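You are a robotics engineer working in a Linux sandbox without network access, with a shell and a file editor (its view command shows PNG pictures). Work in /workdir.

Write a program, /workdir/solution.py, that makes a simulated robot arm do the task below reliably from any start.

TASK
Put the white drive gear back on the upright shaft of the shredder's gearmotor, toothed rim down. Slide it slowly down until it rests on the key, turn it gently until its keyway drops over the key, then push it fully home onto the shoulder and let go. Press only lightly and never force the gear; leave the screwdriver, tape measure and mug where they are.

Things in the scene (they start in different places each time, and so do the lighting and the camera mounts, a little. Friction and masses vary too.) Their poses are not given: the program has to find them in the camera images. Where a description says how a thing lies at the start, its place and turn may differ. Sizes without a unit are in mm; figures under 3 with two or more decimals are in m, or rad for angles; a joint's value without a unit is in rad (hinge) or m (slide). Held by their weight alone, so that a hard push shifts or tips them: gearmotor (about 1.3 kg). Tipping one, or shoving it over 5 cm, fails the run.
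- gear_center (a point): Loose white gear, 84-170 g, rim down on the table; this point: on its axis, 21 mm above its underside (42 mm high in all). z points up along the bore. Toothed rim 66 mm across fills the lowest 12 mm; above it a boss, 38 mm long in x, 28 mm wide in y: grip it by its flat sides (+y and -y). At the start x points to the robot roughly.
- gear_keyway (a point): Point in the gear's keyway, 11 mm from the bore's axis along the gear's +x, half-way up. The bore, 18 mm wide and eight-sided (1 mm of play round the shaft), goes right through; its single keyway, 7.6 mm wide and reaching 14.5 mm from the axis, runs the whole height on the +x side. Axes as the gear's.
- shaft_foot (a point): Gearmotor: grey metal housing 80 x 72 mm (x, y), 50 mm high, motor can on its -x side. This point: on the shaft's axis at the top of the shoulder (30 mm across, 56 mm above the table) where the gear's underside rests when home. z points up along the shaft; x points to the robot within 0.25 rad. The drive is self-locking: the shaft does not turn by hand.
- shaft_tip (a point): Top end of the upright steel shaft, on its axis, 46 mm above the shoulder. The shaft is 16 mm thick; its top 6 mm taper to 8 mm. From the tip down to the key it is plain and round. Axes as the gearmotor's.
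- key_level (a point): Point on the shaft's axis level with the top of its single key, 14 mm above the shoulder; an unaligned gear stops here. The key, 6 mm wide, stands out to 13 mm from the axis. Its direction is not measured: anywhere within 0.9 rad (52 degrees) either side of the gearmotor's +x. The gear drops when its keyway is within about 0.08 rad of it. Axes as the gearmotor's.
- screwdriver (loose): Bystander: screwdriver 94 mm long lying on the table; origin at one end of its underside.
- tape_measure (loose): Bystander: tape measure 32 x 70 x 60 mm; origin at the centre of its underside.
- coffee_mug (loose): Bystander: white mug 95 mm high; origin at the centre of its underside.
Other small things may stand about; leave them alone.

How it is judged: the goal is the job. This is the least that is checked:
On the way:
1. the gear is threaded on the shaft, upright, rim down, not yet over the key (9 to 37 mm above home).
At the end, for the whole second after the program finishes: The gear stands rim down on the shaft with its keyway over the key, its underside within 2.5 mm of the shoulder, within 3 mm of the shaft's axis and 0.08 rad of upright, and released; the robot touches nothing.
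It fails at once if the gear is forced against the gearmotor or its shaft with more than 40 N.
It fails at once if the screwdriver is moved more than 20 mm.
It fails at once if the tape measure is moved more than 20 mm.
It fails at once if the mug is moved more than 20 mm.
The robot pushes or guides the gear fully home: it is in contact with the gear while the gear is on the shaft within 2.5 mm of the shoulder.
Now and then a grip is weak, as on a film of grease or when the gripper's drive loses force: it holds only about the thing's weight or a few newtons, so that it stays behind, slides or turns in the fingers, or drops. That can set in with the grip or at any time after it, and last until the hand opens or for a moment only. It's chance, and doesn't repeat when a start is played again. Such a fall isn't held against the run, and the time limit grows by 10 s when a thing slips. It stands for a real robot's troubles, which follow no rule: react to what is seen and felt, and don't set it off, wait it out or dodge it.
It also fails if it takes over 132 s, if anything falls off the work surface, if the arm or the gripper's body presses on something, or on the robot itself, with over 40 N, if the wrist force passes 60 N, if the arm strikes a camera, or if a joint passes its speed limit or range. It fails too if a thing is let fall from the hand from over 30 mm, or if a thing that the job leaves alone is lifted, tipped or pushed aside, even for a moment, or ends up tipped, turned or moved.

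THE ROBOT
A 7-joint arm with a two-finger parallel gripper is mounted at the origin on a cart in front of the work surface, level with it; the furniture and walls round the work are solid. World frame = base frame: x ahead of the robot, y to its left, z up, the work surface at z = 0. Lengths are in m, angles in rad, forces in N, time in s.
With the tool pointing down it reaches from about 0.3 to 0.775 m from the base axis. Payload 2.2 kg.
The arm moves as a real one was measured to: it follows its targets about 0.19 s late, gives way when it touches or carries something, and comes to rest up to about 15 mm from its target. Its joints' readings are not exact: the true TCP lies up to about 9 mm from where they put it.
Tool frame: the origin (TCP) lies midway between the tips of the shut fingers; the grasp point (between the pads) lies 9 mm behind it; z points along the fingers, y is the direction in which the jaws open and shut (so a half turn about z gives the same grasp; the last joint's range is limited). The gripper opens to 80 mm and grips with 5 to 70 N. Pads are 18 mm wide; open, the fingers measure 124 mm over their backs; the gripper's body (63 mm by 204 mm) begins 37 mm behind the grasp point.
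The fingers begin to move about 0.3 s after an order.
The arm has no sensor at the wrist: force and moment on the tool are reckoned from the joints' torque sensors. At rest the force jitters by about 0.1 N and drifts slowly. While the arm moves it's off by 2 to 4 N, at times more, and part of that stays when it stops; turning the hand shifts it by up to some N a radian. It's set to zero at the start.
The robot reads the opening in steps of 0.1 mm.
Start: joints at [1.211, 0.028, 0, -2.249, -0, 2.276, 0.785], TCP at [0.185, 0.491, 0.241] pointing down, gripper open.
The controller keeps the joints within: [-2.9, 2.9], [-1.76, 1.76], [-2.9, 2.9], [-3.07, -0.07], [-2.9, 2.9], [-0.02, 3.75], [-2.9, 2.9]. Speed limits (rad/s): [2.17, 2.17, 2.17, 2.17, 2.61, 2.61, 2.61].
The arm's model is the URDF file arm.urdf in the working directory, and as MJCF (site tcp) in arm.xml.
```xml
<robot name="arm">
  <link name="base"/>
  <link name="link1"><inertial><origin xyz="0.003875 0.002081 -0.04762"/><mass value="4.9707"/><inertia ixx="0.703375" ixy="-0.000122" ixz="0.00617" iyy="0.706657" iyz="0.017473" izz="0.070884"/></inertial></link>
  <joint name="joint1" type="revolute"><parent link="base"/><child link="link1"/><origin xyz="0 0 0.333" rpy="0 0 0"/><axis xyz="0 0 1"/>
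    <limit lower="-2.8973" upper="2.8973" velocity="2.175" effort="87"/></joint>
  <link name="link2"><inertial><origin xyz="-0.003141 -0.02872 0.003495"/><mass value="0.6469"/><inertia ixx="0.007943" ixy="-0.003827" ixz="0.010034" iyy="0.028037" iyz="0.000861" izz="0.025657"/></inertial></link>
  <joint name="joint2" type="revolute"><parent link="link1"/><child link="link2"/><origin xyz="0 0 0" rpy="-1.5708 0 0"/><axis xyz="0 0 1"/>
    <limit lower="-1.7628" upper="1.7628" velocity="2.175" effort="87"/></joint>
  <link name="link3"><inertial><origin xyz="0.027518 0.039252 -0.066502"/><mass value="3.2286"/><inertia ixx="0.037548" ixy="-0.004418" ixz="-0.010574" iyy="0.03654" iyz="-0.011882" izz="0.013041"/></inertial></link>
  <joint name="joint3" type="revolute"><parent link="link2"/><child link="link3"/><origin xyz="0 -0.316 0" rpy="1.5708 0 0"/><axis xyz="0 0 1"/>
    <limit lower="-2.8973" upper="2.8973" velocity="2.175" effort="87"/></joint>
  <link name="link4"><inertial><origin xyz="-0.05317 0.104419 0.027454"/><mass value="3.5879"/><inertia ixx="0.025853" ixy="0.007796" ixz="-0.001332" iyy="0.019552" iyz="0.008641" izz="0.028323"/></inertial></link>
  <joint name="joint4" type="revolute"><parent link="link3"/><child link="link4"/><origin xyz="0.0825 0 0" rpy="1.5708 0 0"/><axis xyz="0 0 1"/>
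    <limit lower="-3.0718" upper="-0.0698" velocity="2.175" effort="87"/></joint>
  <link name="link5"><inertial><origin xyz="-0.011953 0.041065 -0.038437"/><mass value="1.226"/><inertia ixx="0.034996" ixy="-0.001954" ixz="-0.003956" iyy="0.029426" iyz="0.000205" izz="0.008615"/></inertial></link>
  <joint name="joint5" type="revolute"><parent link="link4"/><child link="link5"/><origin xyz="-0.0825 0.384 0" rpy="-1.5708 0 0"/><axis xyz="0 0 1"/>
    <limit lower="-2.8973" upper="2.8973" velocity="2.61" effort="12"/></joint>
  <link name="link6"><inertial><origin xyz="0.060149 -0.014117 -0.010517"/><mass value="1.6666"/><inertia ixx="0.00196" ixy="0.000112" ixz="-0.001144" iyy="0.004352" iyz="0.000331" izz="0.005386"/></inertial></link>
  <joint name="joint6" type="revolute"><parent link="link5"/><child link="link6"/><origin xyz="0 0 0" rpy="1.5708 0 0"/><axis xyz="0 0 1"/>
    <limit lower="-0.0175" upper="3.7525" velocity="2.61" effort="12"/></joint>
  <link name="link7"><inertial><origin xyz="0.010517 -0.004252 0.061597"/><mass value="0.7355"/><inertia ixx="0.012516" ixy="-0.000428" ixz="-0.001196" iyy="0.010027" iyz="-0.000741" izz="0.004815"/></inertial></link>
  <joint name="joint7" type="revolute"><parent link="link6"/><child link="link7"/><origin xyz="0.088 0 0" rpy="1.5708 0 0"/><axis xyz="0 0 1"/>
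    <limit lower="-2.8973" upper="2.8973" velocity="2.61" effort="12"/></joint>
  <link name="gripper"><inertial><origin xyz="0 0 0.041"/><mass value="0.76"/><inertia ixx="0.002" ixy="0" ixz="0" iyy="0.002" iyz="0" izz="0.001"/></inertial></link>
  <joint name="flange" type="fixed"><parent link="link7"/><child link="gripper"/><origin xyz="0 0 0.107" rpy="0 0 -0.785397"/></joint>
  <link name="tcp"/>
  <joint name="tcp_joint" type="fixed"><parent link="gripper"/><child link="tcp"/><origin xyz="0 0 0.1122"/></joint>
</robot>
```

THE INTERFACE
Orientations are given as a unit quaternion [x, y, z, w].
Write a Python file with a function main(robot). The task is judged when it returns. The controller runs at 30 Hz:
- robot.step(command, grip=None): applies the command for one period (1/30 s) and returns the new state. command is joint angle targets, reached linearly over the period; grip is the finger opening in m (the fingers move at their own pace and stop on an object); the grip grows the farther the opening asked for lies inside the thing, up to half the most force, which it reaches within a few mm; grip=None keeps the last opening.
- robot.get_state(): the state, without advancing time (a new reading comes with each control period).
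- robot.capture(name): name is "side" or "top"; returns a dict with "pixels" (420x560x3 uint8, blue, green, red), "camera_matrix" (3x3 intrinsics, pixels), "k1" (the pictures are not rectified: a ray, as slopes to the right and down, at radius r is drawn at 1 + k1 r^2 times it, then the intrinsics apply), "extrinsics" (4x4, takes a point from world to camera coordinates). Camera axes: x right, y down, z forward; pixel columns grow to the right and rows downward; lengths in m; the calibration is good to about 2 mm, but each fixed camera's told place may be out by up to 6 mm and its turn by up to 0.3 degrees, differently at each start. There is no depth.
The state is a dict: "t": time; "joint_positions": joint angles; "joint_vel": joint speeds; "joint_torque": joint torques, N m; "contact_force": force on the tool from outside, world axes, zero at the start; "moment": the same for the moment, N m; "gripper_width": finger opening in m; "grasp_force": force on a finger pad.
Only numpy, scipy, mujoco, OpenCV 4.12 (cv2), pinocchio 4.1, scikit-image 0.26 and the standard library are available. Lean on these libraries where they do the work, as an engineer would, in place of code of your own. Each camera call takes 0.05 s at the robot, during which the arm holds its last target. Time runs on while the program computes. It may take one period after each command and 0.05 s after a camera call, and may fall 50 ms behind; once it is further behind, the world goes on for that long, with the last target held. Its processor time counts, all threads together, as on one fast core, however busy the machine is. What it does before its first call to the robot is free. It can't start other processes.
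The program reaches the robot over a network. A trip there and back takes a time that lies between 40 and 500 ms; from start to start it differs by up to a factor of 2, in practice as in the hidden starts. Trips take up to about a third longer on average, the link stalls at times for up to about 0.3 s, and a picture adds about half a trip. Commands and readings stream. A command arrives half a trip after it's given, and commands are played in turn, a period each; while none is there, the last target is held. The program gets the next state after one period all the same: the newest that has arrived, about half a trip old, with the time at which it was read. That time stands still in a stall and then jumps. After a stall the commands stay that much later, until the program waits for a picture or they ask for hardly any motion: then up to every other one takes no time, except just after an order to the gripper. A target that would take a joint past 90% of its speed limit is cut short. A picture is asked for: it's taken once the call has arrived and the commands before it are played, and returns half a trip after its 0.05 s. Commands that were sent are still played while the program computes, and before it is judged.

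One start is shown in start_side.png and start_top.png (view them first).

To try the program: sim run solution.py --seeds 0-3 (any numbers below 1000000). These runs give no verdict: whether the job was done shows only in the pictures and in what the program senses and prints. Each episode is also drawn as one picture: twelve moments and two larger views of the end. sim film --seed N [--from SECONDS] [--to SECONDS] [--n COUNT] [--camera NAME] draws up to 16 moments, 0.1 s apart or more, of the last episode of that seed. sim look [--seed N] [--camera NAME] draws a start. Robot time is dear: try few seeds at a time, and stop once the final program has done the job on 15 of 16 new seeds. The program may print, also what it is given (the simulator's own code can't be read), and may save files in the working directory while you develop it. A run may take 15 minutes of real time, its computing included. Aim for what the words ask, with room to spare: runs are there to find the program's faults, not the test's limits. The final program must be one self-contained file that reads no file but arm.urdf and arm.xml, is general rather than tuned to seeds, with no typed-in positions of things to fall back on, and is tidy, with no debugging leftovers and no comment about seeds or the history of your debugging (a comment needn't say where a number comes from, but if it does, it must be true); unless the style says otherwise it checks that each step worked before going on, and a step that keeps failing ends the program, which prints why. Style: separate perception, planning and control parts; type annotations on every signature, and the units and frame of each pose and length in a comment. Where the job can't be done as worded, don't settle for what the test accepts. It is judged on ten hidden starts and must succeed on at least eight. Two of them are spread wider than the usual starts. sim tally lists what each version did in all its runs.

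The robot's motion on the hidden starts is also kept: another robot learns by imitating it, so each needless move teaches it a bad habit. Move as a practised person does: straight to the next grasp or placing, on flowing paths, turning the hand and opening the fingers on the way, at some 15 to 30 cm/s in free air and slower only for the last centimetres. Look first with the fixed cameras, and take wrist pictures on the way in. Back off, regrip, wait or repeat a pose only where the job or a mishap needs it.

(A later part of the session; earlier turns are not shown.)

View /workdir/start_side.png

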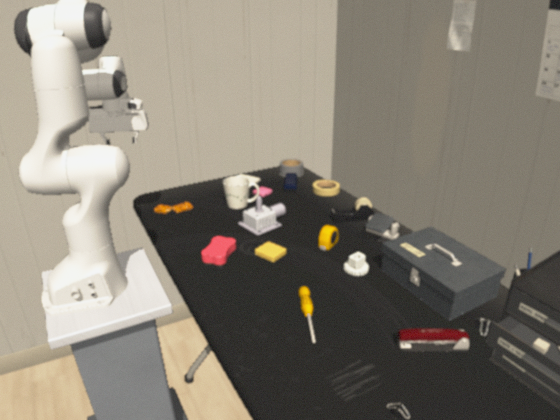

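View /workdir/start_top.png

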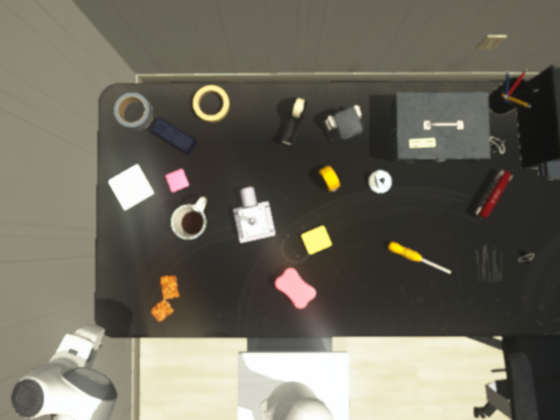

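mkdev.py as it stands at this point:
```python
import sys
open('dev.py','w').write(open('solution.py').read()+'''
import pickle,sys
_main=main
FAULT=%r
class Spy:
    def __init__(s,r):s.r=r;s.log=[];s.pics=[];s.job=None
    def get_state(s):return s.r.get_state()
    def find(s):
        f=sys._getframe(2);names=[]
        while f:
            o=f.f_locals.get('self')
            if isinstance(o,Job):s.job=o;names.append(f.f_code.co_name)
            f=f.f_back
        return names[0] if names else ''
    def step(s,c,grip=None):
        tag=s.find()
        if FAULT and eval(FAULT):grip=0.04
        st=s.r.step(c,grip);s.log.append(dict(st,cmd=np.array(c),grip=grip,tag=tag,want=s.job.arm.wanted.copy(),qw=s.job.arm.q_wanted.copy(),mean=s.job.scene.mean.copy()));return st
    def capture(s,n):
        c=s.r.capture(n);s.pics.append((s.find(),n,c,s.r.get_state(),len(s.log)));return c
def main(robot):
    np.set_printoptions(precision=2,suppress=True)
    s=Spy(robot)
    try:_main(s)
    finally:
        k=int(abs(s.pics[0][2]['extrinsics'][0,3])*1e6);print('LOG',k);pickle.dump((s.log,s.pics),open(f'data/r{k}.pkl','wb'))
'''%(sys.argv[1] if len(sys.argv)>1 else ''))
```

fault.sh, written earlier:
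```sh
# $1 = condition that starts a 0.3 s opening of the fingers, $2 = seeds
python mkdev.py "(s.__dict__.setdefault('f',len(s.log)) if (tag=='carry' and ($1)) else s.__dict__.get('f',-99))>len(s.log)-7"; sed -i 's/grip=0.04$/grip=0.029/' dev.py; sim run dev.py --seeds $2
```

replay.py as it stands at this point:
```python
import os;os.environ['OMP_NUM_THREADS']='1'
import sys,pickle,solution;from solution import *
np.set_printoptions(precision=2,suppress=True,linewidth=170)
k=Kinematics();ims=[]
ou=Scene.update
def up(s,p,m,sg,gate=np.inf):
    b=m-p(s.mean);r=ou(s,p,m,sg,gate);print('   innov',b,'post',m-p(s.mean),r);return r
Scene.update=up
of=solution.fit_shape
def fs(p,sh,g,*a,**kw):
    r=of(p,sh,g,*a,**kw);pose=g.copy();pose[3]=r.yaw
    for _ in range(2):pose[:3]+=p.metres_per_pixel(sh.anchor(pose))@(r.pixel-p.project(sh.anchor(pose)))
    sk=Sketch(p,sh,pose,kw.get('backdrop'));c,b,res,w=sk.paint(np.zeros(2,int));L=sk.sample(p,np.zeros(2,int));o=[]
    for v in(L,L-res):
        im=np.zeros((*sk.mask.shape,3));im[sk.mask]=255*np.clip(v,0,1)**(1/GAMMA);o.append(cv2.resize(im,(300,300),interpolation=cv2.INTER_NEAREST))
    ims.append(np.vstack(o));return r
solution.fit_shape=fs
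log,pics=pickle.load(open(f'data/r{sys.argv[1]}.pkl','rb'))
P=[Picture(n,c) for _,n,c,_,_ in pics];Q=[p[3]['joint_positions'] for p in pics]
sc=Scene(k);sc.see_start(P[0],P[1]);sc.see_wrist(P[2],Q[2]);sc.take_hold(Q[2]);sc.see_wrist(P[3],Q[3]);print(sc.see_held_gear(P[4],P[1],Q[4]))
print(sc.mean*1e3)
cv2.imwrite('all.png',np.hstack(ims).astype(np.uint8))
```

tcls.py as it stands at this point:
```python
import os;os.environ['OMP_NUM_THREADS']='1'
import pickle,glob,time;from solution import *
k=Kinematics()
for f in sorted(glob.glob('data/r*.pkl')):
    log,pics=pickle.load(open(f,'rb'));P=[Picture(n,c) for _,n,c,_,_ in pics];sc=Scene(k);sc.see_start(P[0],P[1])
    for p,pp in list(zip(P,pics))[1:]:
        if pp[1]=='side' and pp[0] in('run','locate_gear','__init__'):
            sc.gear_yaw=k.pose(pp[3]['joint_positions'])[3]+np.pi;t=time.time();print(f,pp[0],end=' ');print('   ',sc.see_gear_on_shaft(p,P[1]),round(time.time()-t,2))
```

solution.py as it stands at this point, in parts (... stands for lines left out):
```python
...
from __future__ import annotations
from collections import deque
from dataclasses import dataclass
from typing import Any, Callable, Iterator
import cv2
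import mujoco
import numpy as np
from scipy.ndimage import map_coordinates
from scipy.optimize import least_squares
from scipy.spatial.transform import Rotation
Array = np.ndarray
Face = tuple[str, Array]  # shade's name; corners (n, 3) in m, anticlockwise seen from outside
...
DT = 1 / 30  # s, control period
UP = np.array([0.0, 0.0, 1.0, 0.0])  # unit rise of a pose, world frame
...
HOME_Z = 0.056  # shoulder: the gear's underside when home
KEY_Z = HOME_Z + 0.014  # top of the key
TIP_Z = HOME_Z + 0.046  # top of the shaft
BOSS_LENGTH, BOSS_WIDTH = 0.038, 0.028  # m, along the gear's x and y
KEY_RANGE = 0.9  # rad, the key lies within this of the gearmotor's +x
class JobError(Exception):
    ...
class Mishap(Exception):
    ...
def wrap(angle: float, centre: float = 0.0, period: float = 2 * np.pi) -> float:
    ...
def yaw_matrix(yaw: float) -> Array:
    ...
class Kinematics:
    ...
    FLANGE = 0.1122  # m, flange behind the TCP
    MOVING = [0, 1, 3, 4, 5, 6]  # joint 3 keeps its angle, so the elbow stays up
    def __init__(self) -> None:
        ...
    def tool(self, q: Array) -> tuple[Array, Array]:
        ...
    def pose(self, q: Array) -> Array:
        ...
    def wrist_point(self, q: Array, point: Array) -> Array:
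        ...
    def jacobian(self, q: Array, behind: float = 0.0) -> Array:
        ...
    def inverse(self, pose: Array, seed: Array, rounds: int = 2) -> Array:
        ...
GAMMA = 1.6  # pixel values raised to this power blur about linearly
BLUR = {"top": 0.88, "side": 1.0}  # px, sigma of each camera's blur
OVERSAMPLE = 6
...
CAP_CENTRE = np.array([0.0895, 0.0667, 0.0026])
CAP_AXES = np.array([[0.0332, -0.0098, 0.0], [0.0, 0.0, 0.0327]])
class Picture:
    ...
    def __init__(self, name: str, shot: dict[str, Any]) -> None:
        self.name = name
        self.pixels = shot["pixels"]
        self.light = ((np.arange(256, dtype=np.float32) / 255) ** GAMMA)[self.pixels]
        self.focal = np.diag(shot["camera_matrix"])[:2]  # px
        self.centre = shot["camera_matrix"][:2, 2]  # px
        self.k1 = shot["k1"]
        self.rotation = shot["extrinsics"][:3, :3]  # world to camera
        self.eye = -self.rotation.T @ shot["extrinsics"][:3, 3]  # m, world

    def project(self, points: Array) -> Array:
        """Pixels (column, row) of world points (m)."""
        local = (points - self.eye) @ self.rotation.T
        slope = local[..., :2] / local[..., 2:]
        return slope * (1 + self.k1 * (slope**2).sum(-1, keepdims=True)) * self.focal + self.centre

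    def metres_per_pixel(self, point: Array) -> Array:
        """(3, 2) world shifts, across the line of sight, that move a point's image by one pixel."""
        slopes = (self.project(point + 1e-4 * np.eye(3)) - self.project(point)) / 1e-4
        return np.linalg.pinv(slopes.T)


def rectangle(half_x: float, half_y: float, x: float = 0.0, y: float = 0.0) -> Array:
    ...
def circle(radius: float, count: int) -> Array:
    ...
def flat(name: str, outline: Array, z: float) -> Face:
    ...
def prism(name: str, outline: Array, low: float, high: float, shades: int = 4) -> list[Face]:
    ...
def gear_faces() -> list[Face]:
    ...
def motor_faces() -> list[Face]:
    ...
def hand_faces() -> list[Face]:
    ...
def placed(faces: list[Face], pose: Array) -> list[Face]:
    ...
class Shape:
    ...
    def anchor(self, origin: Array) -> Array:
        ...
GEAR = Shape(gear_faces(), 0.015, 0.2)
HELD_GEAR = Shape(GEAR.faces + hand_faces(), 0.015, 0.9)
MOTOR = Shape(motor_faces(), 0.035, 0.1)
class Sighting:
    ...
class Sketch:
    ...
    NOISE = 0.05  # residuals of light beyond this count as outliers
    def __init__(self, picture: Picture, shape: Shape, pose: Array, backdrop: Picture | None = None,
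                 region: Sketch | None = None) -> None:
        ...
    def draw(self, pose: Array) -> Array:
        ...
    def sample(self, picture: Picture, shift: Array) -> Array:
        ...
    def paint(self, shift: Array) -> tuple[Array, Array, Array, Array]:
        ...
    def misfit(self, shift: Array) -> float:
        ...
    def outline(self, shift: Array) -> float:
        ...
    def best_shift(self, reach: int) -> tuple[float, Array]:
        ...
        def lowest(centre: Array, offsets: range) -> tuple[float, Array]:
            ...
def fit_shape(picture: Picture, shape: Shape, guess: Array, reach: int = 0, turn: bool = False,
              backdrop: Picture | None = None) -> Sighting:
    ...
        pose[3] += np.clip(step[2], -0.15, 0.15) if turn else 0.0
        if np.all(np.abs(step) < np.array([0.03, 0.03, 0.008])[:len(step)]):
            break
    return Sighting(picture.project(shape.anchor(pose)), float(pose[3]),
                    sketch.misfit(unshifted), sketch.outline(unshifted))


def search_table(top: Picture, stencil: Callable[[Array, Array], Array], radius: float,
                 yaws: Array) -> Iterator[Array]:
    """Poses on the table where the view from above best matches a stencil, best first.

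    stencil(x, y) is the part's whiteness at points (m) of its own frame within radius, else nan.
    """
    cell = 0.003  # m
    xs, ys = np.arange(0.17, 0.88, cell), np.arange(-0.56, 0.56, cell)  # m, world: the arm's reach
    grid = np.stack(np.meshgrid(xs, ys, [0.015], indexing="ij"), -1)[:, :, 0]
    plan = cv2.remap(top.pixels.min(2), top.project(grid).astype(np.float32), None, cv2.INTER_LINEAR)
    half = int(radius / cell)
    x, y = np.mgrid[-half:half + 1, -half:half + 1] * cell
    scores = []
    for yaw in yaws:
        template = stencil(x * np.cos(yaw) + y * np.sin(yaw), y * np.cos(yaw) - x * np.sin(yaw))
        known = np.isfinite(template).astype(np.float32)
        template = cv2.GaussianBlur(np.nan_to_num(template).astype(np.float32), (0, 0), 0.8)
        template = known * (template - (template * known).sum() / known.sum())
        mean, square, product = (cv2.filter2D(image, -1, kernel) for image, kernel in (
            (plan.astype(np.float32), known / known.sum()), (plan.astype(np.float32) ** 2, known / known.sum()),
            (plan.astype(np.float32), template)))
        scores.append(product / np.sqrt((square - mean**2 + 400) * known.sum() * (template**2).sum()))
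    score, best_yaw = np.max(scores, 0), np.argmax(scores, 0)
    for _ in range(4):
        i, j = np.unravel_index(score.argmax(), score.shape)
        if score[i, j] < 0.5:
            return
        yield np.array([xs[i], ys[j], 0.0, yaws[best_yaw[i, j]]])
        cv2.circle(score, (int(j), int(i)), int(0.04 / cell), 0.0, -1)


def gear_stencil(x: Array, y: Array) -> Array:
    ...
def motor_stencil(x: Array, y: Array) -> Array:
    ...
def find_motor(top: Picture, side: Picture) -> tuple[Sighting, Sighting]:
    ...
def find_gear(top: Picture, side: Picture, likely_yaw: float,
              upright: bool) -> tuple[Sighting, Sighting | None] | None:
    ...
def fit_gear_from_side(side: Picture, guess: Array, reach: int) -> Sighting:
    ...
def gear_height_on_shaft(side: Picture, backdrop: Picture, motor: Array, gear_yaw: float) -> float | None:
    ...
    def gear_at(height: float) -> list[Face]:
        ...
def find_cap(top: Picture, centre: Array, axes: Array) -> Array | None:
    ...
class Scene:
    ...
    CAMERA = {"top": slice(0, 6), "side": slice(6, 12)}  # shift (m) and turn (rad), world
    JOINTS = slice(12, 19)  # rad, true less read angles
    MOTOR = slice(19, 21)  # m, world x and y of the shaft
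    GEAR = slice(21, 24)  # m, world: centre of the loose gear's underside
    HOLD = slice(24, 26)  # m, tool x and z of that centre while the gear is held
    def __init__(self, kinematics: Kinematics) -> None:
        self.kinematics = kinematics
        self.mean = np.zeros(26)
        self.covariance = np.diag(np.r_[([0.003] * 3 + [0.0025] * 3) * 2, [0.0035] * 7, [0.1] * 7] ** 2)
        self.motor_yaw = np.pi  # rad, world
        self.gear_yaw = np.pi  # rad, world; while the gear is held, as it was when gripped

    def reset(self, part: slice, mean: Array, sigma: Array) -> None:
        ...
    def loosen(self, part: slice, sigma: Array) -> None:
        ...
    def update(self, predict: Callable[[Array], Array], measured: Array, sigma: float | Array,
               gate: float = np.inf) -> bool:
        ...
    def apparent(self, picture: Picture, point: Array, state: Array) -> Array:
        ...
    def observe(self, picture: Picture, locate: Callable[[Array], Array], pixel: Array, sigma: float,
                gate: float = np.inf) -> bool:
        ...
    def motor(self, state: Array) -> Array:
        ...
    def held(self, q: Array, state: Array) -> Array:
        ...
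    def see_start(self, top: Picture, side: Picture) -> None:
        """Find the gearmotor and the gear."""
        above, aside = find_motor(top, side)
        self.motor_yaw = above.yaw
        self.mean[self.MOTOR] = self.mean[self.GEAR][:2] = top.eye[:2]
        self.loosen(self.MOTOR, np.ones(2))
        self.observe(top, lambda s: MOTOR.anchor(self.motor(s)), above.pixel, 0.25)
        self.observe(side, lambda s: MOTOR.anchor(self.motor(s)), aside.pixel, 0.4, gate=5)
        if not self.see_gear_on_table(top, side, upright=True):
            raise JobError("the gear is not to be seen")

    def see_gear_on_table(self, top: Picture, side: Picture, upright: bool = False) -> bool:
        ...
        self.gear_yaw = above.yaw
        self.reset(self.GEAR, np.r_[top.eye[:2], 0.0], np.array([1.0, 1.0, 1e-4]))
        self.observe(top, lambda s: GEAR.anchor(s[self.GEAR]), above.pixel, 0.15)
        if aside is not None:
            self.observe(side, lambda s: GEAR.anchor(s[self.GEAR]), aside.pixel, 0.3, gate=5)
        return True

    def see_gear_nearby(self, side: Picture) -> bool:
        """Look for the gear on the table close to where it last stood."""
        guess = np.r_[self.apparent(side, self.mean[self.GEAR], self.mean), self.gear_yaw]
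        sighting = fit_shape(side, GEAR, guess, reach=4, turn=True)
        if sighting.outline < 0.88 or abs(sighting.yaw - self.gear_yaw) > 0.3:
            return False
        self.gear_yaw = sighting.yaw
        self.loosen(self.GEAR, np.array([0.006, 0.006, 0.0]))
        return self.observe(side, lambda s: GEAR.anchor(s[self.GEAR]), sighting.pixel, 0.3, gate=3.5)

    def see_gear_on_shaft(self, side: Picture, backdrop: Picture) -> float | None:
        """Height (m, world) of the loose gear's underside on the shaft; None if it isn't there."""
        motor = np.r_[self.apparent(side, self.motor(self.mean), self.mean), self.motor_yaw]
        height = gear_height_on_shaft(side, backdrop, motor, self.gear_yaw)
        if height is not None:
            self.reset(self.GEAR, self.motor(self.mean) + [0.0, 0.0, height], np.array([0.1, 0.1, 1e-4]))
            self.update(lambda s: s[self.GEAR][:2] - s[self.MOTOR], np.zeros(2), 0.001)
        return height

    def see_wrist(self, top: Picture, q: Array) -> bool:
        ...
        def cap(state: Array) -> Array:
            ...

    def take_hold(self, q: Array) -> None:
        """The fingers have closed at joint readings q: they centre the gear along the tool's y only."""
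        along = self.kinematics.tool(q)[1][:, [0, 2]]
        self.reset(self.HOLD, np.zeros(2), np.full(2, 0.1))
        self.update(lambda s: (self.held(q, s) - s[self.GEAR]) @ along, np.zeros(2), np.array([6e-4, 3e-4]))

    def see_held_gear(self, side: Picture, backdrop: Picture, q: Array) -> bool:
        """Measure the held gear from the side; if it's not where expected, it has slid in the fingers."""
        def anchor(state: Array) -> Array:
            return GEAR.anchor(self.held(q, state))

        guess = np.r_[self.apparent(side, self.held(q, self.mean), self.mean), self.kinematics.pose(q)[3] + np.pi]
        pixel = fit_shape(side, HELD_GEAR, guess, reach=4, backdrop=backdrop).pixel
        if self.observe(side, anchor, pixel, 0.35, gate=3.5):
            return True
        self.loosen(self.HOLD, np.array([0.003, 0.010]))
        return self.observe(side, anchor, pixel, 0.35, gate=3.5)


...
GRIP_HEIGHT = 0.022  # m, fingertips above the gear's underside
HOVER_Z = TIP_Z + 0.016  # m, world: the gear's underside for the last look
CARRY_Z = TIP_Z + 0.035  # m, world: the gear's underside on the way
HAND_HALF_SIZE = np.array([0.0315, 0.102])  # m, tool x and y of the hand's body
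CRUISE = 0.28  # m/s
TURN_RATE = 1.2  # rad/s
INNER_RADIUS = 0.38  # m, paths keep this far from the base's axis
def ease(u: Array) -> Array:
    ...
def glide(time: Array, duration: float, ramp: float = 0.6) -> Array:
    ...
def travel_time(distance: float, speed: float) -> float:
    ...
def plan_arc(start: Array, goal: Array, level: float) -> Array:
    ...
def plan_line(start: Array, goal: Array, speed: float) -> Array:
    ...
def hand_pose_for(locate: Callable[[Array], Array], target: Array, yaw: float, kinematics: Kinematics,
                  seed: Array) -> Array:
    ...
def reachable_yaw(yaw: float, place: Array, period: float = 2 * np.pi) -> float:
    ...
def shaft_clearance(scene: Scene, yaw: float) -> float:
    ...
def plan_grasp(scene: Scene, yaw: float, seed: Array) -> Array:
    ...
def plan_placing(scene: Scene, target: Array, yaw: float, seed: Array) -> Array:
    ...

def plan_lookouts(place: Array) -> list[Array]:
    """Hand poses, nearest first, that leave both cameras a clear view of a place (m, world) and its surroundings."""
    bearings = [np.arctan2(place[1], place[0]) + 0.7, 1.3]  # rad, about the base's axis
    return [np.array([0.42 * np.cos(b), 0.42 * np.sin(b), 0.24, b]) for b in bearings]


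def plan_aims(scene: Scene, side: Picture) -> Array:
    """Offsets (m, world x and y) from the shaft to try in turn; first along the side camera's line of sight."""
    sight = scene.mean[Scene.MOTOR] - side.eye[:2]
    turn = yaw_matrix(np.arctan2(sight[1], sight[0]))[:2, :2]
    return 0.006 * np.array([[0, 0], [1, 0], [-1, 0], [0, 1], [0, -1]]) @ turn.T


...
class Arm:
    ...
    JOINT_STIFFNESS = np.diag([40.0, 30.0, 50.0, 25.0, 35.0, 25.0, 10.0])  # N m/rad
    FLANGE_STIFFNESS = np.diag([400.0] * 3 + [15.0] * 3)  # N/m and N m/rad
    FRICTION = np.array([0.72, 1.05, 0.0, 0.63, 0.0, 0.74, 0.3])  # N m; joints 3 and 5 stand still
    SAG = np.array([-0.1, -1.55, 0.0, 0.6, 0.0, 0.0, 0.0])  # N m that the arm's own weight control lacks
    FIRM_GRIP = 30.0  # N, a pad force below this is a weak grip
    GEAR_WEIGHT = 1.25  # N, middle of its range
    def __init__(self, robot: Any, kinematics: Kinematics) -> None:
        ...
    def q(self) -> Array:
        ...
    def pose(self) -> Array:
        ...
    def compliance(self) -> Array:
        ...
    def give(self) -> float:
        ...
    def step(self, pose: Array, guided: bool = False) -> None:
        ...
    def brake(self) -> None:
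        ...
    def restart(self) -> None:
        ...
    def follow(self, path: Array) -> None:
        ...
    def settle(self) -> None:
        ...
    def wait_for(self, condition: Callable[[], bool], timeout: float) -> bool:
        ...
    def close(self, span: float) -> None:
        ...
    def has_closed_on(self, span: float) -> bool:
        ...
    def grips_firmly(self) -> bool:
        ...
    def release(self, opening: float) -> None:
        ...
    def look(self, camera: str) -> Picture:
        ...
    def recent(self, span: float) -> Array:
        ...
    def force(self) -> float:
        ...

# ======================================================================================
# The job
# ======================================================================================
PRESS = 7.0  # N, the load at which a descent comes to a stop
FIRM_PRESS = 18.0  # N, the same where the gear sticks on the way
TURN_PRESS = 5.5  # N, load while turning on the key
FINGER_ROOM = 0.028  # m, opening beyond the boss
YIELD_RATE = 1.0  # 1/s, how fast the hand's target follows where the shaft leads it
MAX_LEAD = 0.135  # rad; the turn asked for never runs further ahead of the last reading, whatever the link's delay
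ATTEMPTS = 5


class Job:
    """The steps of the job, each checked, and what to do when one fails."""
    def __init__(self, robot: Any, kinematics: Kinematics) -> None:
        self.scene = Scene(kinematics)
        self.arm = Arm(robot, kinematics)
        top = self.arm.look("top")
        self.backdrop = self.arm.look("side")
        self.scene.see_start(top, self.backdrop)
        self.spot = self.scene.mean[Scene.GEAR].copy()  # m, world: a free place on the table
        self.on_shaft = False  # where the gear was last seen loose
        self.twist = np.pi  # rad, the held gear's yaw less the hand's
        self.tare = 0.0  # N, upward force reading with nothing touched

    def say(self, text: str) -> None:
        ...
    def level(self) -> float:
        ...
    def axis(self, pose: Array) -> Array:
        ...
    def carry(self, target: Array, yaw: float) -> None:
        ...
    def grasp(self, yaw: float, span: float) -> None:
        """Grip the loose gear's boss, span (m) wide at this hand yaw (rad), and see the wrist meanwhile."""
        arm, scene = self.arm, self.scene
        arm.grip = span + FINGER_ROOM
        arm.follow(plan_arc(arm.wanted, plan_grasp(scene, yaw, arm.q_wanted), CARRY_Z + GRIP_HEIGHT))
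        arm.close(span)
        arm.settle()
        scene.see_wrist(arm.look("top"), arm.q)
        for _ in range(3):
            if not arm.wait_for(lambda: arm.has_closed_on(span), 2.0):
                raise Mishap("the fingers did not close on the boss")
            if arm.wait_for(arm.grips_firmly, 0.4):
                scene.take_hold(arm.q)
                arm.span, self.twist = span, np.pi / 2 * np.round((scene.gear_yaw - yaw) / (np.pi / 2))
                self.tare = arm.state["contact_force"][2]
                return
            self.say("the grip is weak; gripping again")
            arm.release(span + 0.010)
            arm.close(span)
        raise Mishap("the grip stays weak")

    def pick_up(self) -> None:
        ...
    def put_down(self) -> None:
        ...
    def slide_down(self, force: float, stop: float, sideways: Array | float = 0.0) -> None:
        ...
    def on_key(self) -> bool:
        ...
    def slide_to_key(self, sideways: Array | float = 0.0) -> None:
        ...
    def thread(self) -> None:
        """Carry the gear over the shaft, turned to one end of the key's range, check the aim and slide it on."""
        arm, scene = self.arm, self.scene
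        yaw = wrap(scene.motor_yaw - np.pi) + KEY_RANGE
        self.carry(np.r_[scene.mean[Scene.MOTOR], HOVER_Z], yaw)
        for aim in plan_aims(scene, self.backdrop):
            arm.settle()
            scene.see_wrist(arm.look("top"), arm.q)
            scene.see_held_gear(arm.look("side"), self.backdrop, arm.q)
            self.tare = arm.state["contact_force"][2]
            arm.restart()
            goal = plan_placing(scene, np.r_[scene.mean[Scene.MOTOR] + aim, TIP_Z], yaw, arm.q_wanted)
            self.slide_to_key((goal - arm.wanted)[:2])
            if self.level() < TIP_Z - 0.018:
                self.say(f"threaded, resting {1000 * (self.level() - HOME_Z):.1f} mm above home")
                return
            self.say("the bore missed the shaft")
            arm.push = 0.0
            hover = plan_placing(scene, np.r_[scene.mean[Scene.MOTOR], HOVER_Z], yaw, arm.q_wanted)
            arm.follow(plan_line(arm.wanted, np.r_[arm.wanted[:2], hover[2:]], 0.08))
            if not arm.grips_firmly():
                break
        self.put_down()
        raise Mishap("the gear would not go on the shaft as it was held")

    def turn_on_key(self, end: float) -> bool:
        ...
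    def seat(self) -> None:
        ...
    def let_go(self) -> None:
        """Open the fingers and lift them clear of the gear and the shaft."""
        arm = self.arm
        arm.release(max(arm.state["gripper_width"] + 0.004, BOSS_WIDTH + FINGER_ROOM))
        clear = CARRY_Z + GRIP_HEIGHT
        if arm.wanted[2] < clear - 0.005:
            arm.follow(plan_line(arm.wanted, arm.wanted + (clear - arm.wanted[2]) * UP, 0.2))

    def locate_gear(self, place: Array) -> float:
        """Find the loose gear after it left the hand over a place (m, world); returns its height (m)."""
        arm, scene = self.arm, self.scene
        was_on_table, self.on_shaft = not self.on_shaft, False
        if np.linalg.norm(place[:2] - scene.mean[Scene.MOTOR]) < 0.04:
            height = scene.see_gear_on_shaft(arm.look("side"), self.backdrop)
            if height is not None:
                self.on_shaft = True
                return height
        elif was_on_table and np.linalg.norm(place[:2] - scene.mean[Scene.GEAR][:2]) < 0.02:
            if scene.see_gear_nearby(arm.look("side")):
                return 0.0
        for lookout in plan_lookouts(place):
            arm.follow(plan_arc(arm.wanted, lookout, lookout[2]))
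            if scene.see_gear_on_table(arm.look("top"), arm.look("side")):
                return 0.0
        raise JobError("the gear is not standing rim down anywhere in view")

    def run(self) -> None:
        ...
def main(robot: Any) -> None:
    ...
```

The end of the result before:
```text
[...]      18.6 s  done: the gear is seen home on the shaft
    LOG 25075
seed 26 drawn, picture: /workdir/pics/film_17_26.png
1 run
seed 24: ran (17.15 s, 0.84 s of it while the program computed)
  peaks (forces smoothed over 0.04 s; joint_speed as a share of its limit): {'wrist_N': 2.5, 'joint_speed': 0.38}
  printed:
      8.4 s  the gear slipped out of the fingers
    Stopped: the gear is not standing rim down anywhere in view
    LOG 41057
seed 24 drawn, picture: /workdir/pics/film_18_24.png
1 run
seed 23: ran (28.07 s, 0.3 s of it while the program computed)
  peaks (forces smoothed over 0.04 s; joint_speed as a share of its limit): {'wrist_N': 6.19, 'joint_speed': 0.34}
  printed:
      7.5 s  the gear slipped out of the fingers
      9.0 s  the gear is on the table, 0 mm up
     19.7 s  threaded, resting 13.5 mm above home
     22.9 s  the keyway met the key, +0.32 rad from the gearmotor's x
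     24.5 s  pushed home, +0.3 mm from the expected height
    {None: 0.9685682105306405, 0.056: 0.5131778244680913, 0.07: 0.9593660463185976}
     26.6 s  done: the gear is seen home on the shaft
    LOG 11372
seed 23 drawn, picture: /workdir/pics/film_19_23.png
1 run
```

```bash
cd /workdir; sim film --seed 24 --from 7.4 --to 9.6 --n 12; python - <<'E'
import pickle,cv2,numpy as np
l,p=pickle.load(open('data/r41057.pkl','rb'));print([(x[0],x[1]) for x in p])
cv2.imwrite('all.png',np.vstack([np.hstack([cv2.resize(x[2]['pixels'][130:300,170:400],None,fx=3.5,fy=3.5,interpolation=cv2.INTER_CUBIC) for x in pp]) for pp in (p[:2],p[-4:-2])]))
E
```

View /workdir/all.png

```text
picture: /workdir/pics/part_0_24.png
[('__init__', 'top'), ('__init__', 'side'), ('grasp', 'top'), ('locate_gear', 'top'), ('locate_gear', 'side'), ('locate_gear', 'top'), ('locate_gear', 'side')]
```

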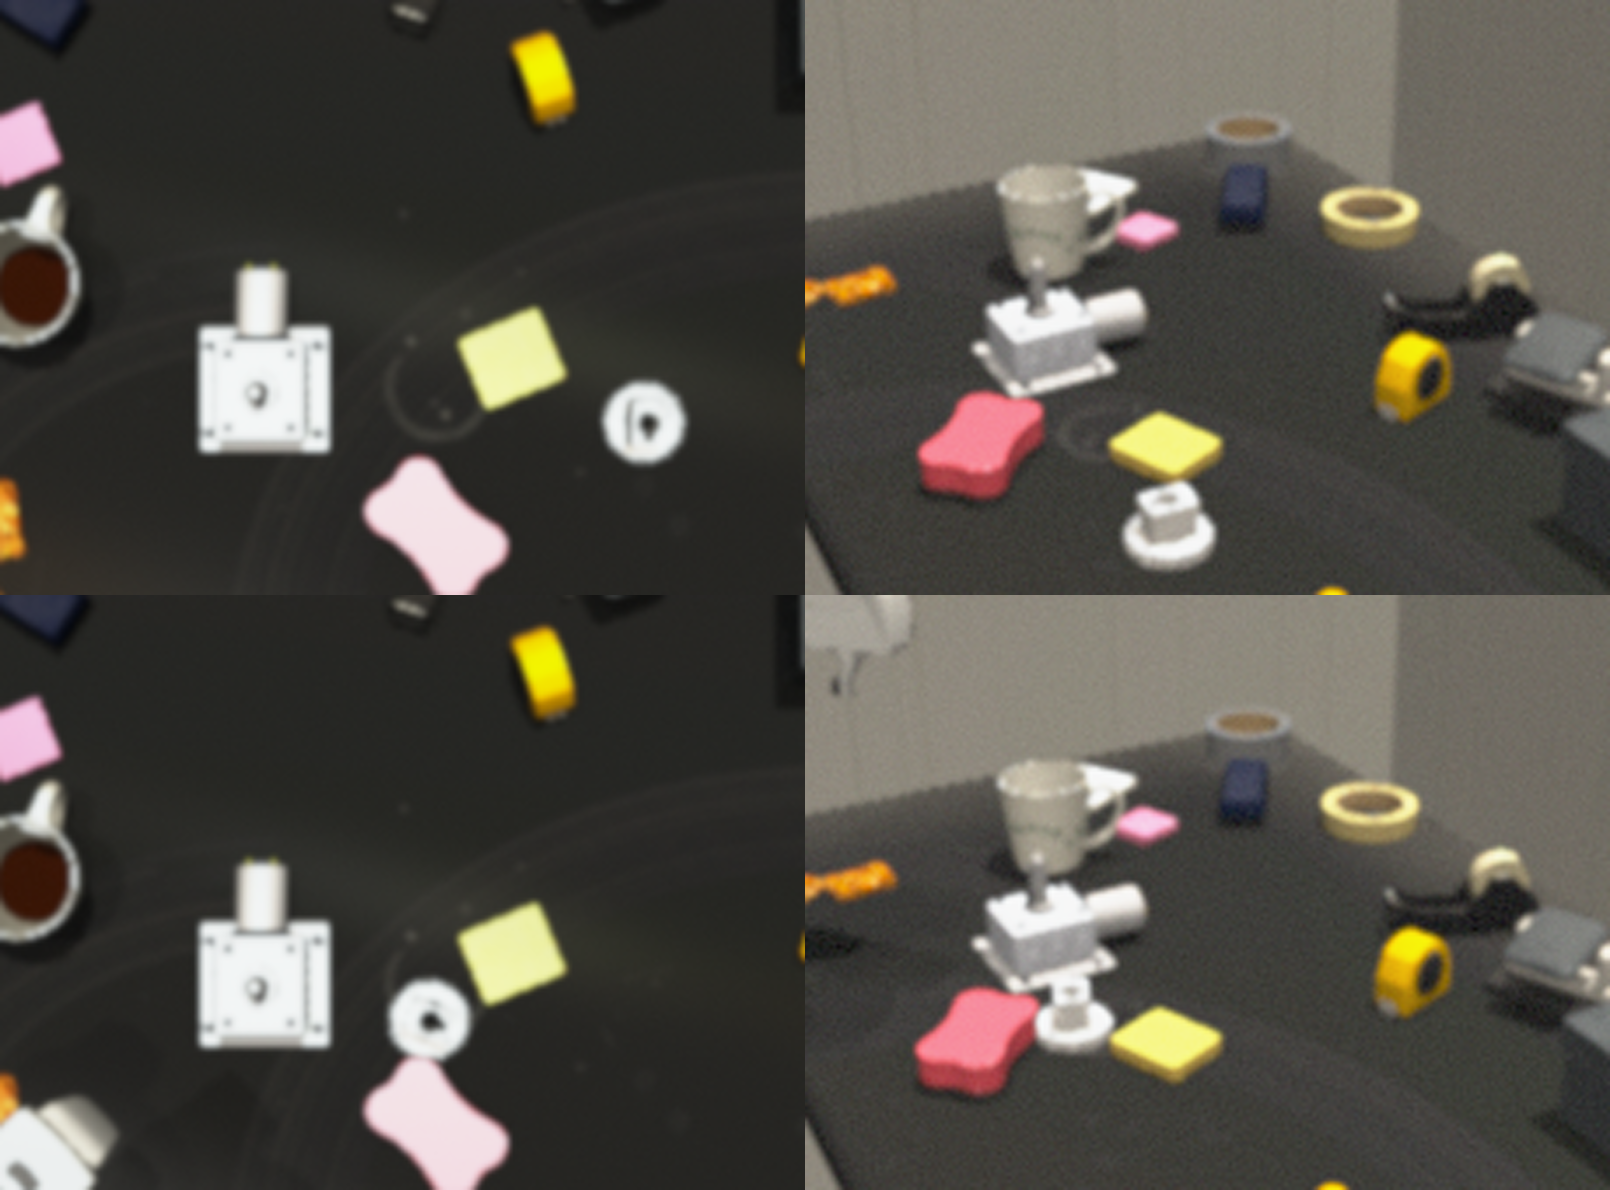

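```bash
cd /workdir; python - <<'E'
s=open('solution.py').read()
def rep(a,b):
    global s
    assert s.count(a)==1,(s.count(a),a)
    s=s.replace(a,b)
def between(a,b,new):
    global s
    i=s.index(a);j=s.index(b,i) if b else len(s);s=s[:i]+new+s[j:]
rep('''        self.name = name
''','''        self.name, self.shot = name, shot
''')
rep('''    def metres_per_pixel(''','''    def blanked(self, mask: Array, place: Array) -> Picture:
        """A copy with the masked pixels in the colour of the table round a world point (m)."""
        around = cv2.getRectSubPix(self.pixels, (81, 81), tuple(self.project(place)))
        table = np.percentile(around, 35, axis=(0, 1)).astype(np.uint8)
        return Picture(self.name, {**self.shot, "pixels": np.where(mask[..., None], table, self.pixels)})

    def metres_per_pixel(''')
rep('''def search_table(''','''def without_gear(picture: Picture, pose: Array) -> Picture:
    """A picture with the gear, which it shows at a pose, painted out."""
    sketch = Sketch(picture, GEAR, pose)
    mask = np.zeros(picture.pixels.shape[:2], np.uint8)
    cv2.fillConvexPoly(mask, cv2.convexHull(np.int32(np.c_[sketch.columns, sketch.rows] + sketch.corner)), 1)
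    return picture.blanked(mask > 0, pose[:3])


def only_changes(picture: Picture, backdrop: Picture, place: Array) -> Picture:
    """A picture with all that the backdrop shows too painted out, in the colour of the table at a place (m)."""
    changed = np.uint8(cv2.absdiff(picture.pixels, backdrop.pixels).max(2) > 14)
    return picture.blanked(cv2.morphologyEx(changed, cv2.MORPH_CLOSE, np.ones((3, 3))) == 0, place)


def search_table(''')
rep('''        self.motor_yaw = np.pi  # rad, world
''','''        self.backdrops: dict[str, Picture] = {}  # each camera's view of the start without the gear
        self.motor_yaw = np.pi  # rad, world
''')
between('''        if not self.see_gear_on_table(top''','    def see_gear_nearby','''        found = find_gear(top, side, np.pi, upright=True)
        if found is None:
            raise JobError("the gear is not to be seen")
        self.place_gear(top, side, found, 1e-4)
        for picture in (top, side):
            pose = np.r_[self.apparent(picture, self.mean[self.GEAR], self.mean), self.gear_yaw]
            self.backdrops[picture.name] = without_gear(picture, pose)

    def see_fallen_gear(self, top: Picture, side: Picture) -> bool:
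        """Search the whole table for the gear, which may have come to stand on something flat."""
        changes = [only_changes(p, self.backdrops[p.name], self.mean[self.GEAR]) for p in (top, side)]
        found = find_gear(*changes, self.gear_yaw, upright=False)
        if found is not None:
            self.place_gear(top, side, found, 0.004)
        return found is not None

    def place_gear(self, top: Picture, side: Picture, found: tuple[Sighting, Sighting | None],
                   height_sigma: float) -> None:
        """Take in fresh sightings of the gear, which stands within about height_sigma (m) of the table."""
        above, aside = found
        self.gear_yaw = above.yaw
        self.reset(self.GEAR, np.r_[top.eye[:2], 0.0], np.array([1.0, 1.0, height_sigma]))
        self.observe(top, lambda s: GEAR.anchor(s[self.GEAR]), above.pixel, 0.15)
        if aside is not None:
            self.observe(side, lambda s: GEAR.anchor(s[self.GEAR]), aside.pixel, 0.3, gate=5)

''')
rep('''        sighting = fit_shape(side, GEAR, guess, reach=4, turn=True)
''','''        changes = only_changes(side, self.backdrops["side"], guess[:3])
        sighting = fit_shape(changes, GEAR, guess, reach=4, turn=True)
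''')
rep('def see_gear_on_shaft(self, side: Picture, backdrop: Picture)','def see_gear_on_shaft(self, side: Picture)')
rep('gear_height_on_shaft(side, backdrop, motor, self','gear_height_on_shaft(side, self.backdrops["side"], motor, self')
rep('def see_held_gear(self, side: Picture, backdrop: Picture, q','def see_held_gear(self, side: Picture, q')
rep('reach=4, backdrop=backdrop).pixel','reach=4, backdrop=self.backdrops["side"]).pixel')
rep('''        top = self.arm.look("top")
        self.backdrop = self.arm.look("side")
        self.scene.see_start(top, self.backdrop)
''','''        self.scene.see_start(self.arm.look("top"), self.arm.look("side"))
''')
rep('plan_aims(scene, self.backdrop)','plan_aims(scene)')
rep('def plan_aims(scene: Scene, side: Picture)','def plan_aims(scene: Scene)')
rep('- side.eye[:2]\n    turn','- scene.backdrops["side"].eye[:2]\n    turn')
s=s.replace('arm.look("side"), self.backdrop','arm.look("side")')
rep('scene.see_gear_on_table(arm','scene.see_fallen_gear(arm')
rep('''FINGER_ROOM = 0.028  # m, opening beyond the boss
''','''FIRST_ROOM, ROOM = 0.028, 0.016  # m, opening beyond the boss before and after the wrist has been seen
''')
rep('''        arm.grip = span + FINGER_ROOM
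''','''        arm.grip = span + self.room
''')
rep('''        scene.see_wrist(arm.look("top"), arm.q)
        for _ in''','''        if scene.see_wrist(arm.look("top"), arm.q):
            self.room = ROOM
        for _ in''')
rep('''max(arm.state["gripper_width"] + 0.004, BOSS_WIDTH + FINGER_ROOM)''','''max(arm.state["gripper_width"], BOSS_WIDTH) + ROOM''')
rep('''        self.on_shaft = False  #''','''        self.room = FIRST_ROOM  # m
        self.on_shaft = False  #''')
open('solution.py','w').write(s)
E
sed -i 's/see_held_gear(P\[4\],P\[1\],/see_held_gear(P[4],/' calib.py replay.py; sed -i 's/see_gear_on_shaft(p,P\[1\])/see_gear_on_shaft(p)/' tcls.py
cat > tfall.py <<'E'
import pickle,sys,solution;from solution import *
np.set_printoptions(precision=2,suppress=True,linewidth=200)
k=Kinematics();log,pics=pickle.load(open(f'data/r{sys.argv[1]}.pkl','rb'));P=[Picture(n,c) for _,n,c,_,_ in pics]
sc=Scene(k);sc.see_start(P[0],P[1]);o=solution.fit_shape
def fs(p,*a,**kw):r=o(p,*a,**kw);print(p.name,r);return r
solution.fit_shape=fs;i=int(sys.argv[2])
print(sc.see_fallen_gear(P[i],P[i+1]),sc.mean[21:24]*1e3,sc.gear_yaw-np.pi)
cv2.imwrite('all.png',np.vstack([np.hstack([sc.backdrops[p.name].pixels for p in P[:2]]),np.hstack([only_changes(p,sc.backdrops[p.name],sc.mean[21:24]).pixels for p in P[i:i+2]])]))
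E
python tfall.py 41057 3; python - <<'E'
import pickle,glob,numpy as np
np.set_printoptions(precision=1,suppress=True,linewidth=200)
M=[]
for f in glob.glob('data/r*.pkl'):
    l,p=pickle.load(open(f,'rb'))
    if f!='data/r41057.pkl':M.append(l[-1]['mean'][:19]*1e3)
M=np.array(M);print(M.mean(0));print(M.std(0));print(M.mean(0)/M.std(0)*len(M)**.5)
E
```

View /workdir/all.png

```text
side Sighting(pixel=array([245.97, 250.15]), yaw=4.286856734478431, misfit=0.658363462257803, outline=0.8855195899008534)
top Sighting(pixel=array([292.24, 251.06]), yaw=4.286856734478431, misfit=0.5222795924050754, outline=0.89282933963677)
True [417.21   0.41   0.84] 1.145264080888638
[ 0.5 -0.3 -1.   1.   1.3 -0.9  1.2 -0.3  0.1 -0.4  0.6  1.3 -0.6  1.6  0.2 -1.1  1.3 -1.3 -0. ]
[2.1 1.7 1.6 1.7 1.6 0.4 1.4 1.4 1.7 1.5 1.1 1.  0.9 1.7 1.1 1.7 0.8 0.9 0. ]
[ 0.8 -0.6 -2.1  1.9  2.7 -8.2  2.8 -0.8  0.2 -1.   1.7  4.5 -2.2  3.   0.5 -2.1  5.4 -4.5 -2.5]
```

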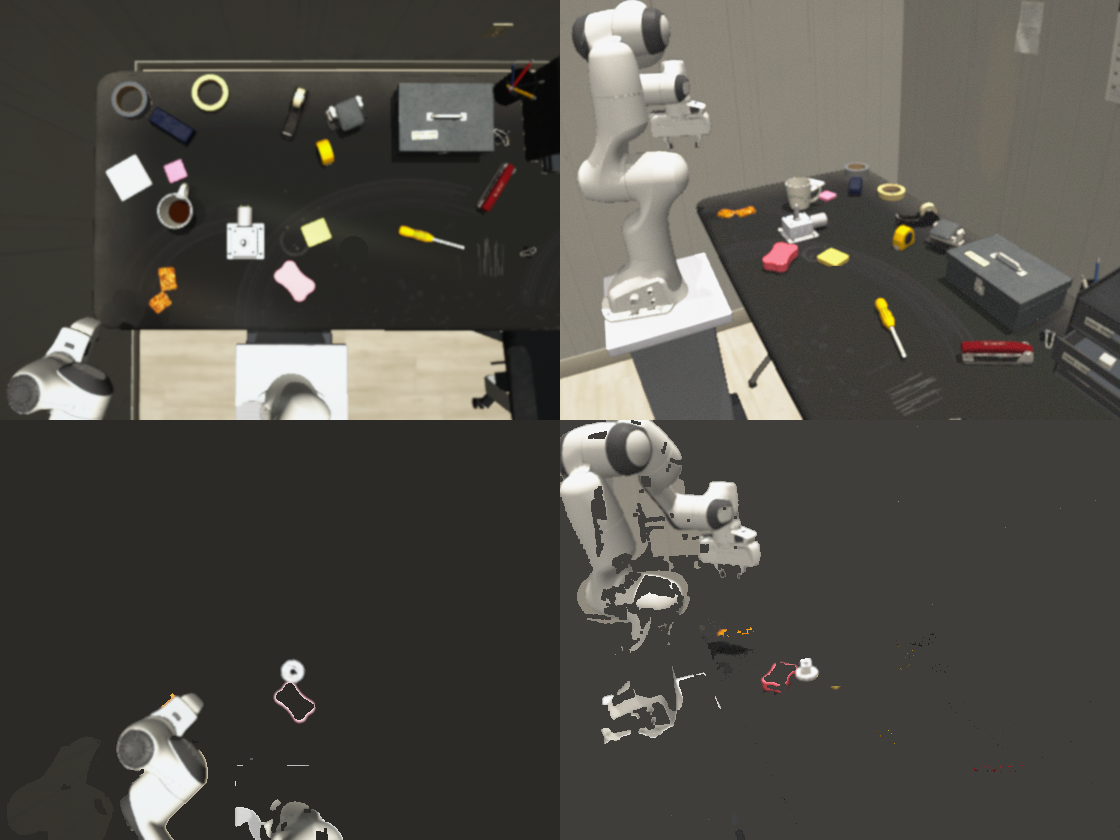

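```bash
cd /workdir; D="np.linalg.norm(s.job.arm.wanted[:2]-s.job.scene.mean[19:21])"
sh fault.sh "$D<0.25 and s.job.arm.wanted[2]>.08" 15; sh fault.sh "$D<0.185 and s.job.arm.wanted[2]>.08" 18
sed 's/carry/slide_down/' fault.sh > fault2.sh; sh fault2.sh "s.job.level()<.102" 19
python mkdev.py; cat >> dev.py <<'E'
_pa=plan_aims
def plan_aims(sc):a=_pa(sc);return a+a[1]*1.4
E
sim run dev.py --seeds 27
```

```text
seed 15: ran (17.48 s, 0.75 s of it while the program computed)
  peaks (forces smoothed over 0.04 s; joint_speed as a share of its limit): {'wrist_N': 2.72, 'joint_speed': 0.35}
  printed:
    numpy/lib/_function_base_impl.py:3065: RuntimeWarning: invalid value encountered in divide
      c /= stddev[:, None]
    numpy/lib/_function_base_impl.py:3066: RuntimeWarning: invalid value encountered in divide
      c /= stddev[None, :]
      8.9 s  the gear slipped out of the fingers
    Stopped: the gear is not standing rim down anywhere in view
    LOG 36162
seed 15 drawn, picture: /workdir/pics/film_20_15.png
1 run
seed 18: ran (32.94 s, 0.42 s of it while the program computed)
  peaks (forces smoothed over 0.04 s; joint_speed as a share of its limit): {'wrist_N': 11.54, 'joint_speed': 0.4}
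  printed:
     10.1 s  the gear slipped out of the fingers
     15.2 s  the gear is on the table, 0 mm up
     28.8 s  threaded, resting 2.0 mm above home
     28.8 s  pushed home, +2.0 mm from the expected height
    {None: 0.5608939783779191, 0.056: 0.23764105646938494, 0.07: 0.5189572001147703}
     31.4 s  done: the gear is seen home on the shaft
    LOG 43849
seed 18 drawn, picture: /workdir/pics/film_21_18.png
1 run
seed 19: ran (30.29 s, 0.32 s of it while the program computed)
  peaks (forces smoothed over 0.04 s; joint_speed as a share of its limit): {'wrist_N': 11.34, 'joint_speed': 0.32}
  printed:
     13.9 s  the bore missed the shaft
     19.0 s  threaded, resting 14.2 mm above home
     25.2 s  the keyway met the key, -0.19 rad from the gearmotor's x
     26.5 s  pushed home, +1.3 mm from the expected height
    {None: 0.6640720893242049, 0.056: 0.24579807895021036, 0.07: 0.46803985507356416}
     28.8 s  done: the gear is seen home on the shaft
    LOG 34764
seed 19 drawn, picture: /workdir/pics/film_22_19.png
1 run
seed 27: ran (21.14 s, 0.31 s of it while the program computed)
  peaks (forces smoothed over 0.04 s; joint_speed as a share of its limit): {'wrist_N': 7.23, 'joint_speed': 0.36}
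  printed:
     16.9 s  threaded, resting -0.5 mm above home
     16.9 s  pushed home, -0.5 mm from the expected height
    {None: 0.9574720169144841, 0.056: 0.5448977310882943, 0.07: 0.8339614786241457}
     19.6 s  done: the gear is seen home on the shaft
    LOG 8335
seed 27 drawn, picture: /workdir/pics/film_23_27.png
1 run
```

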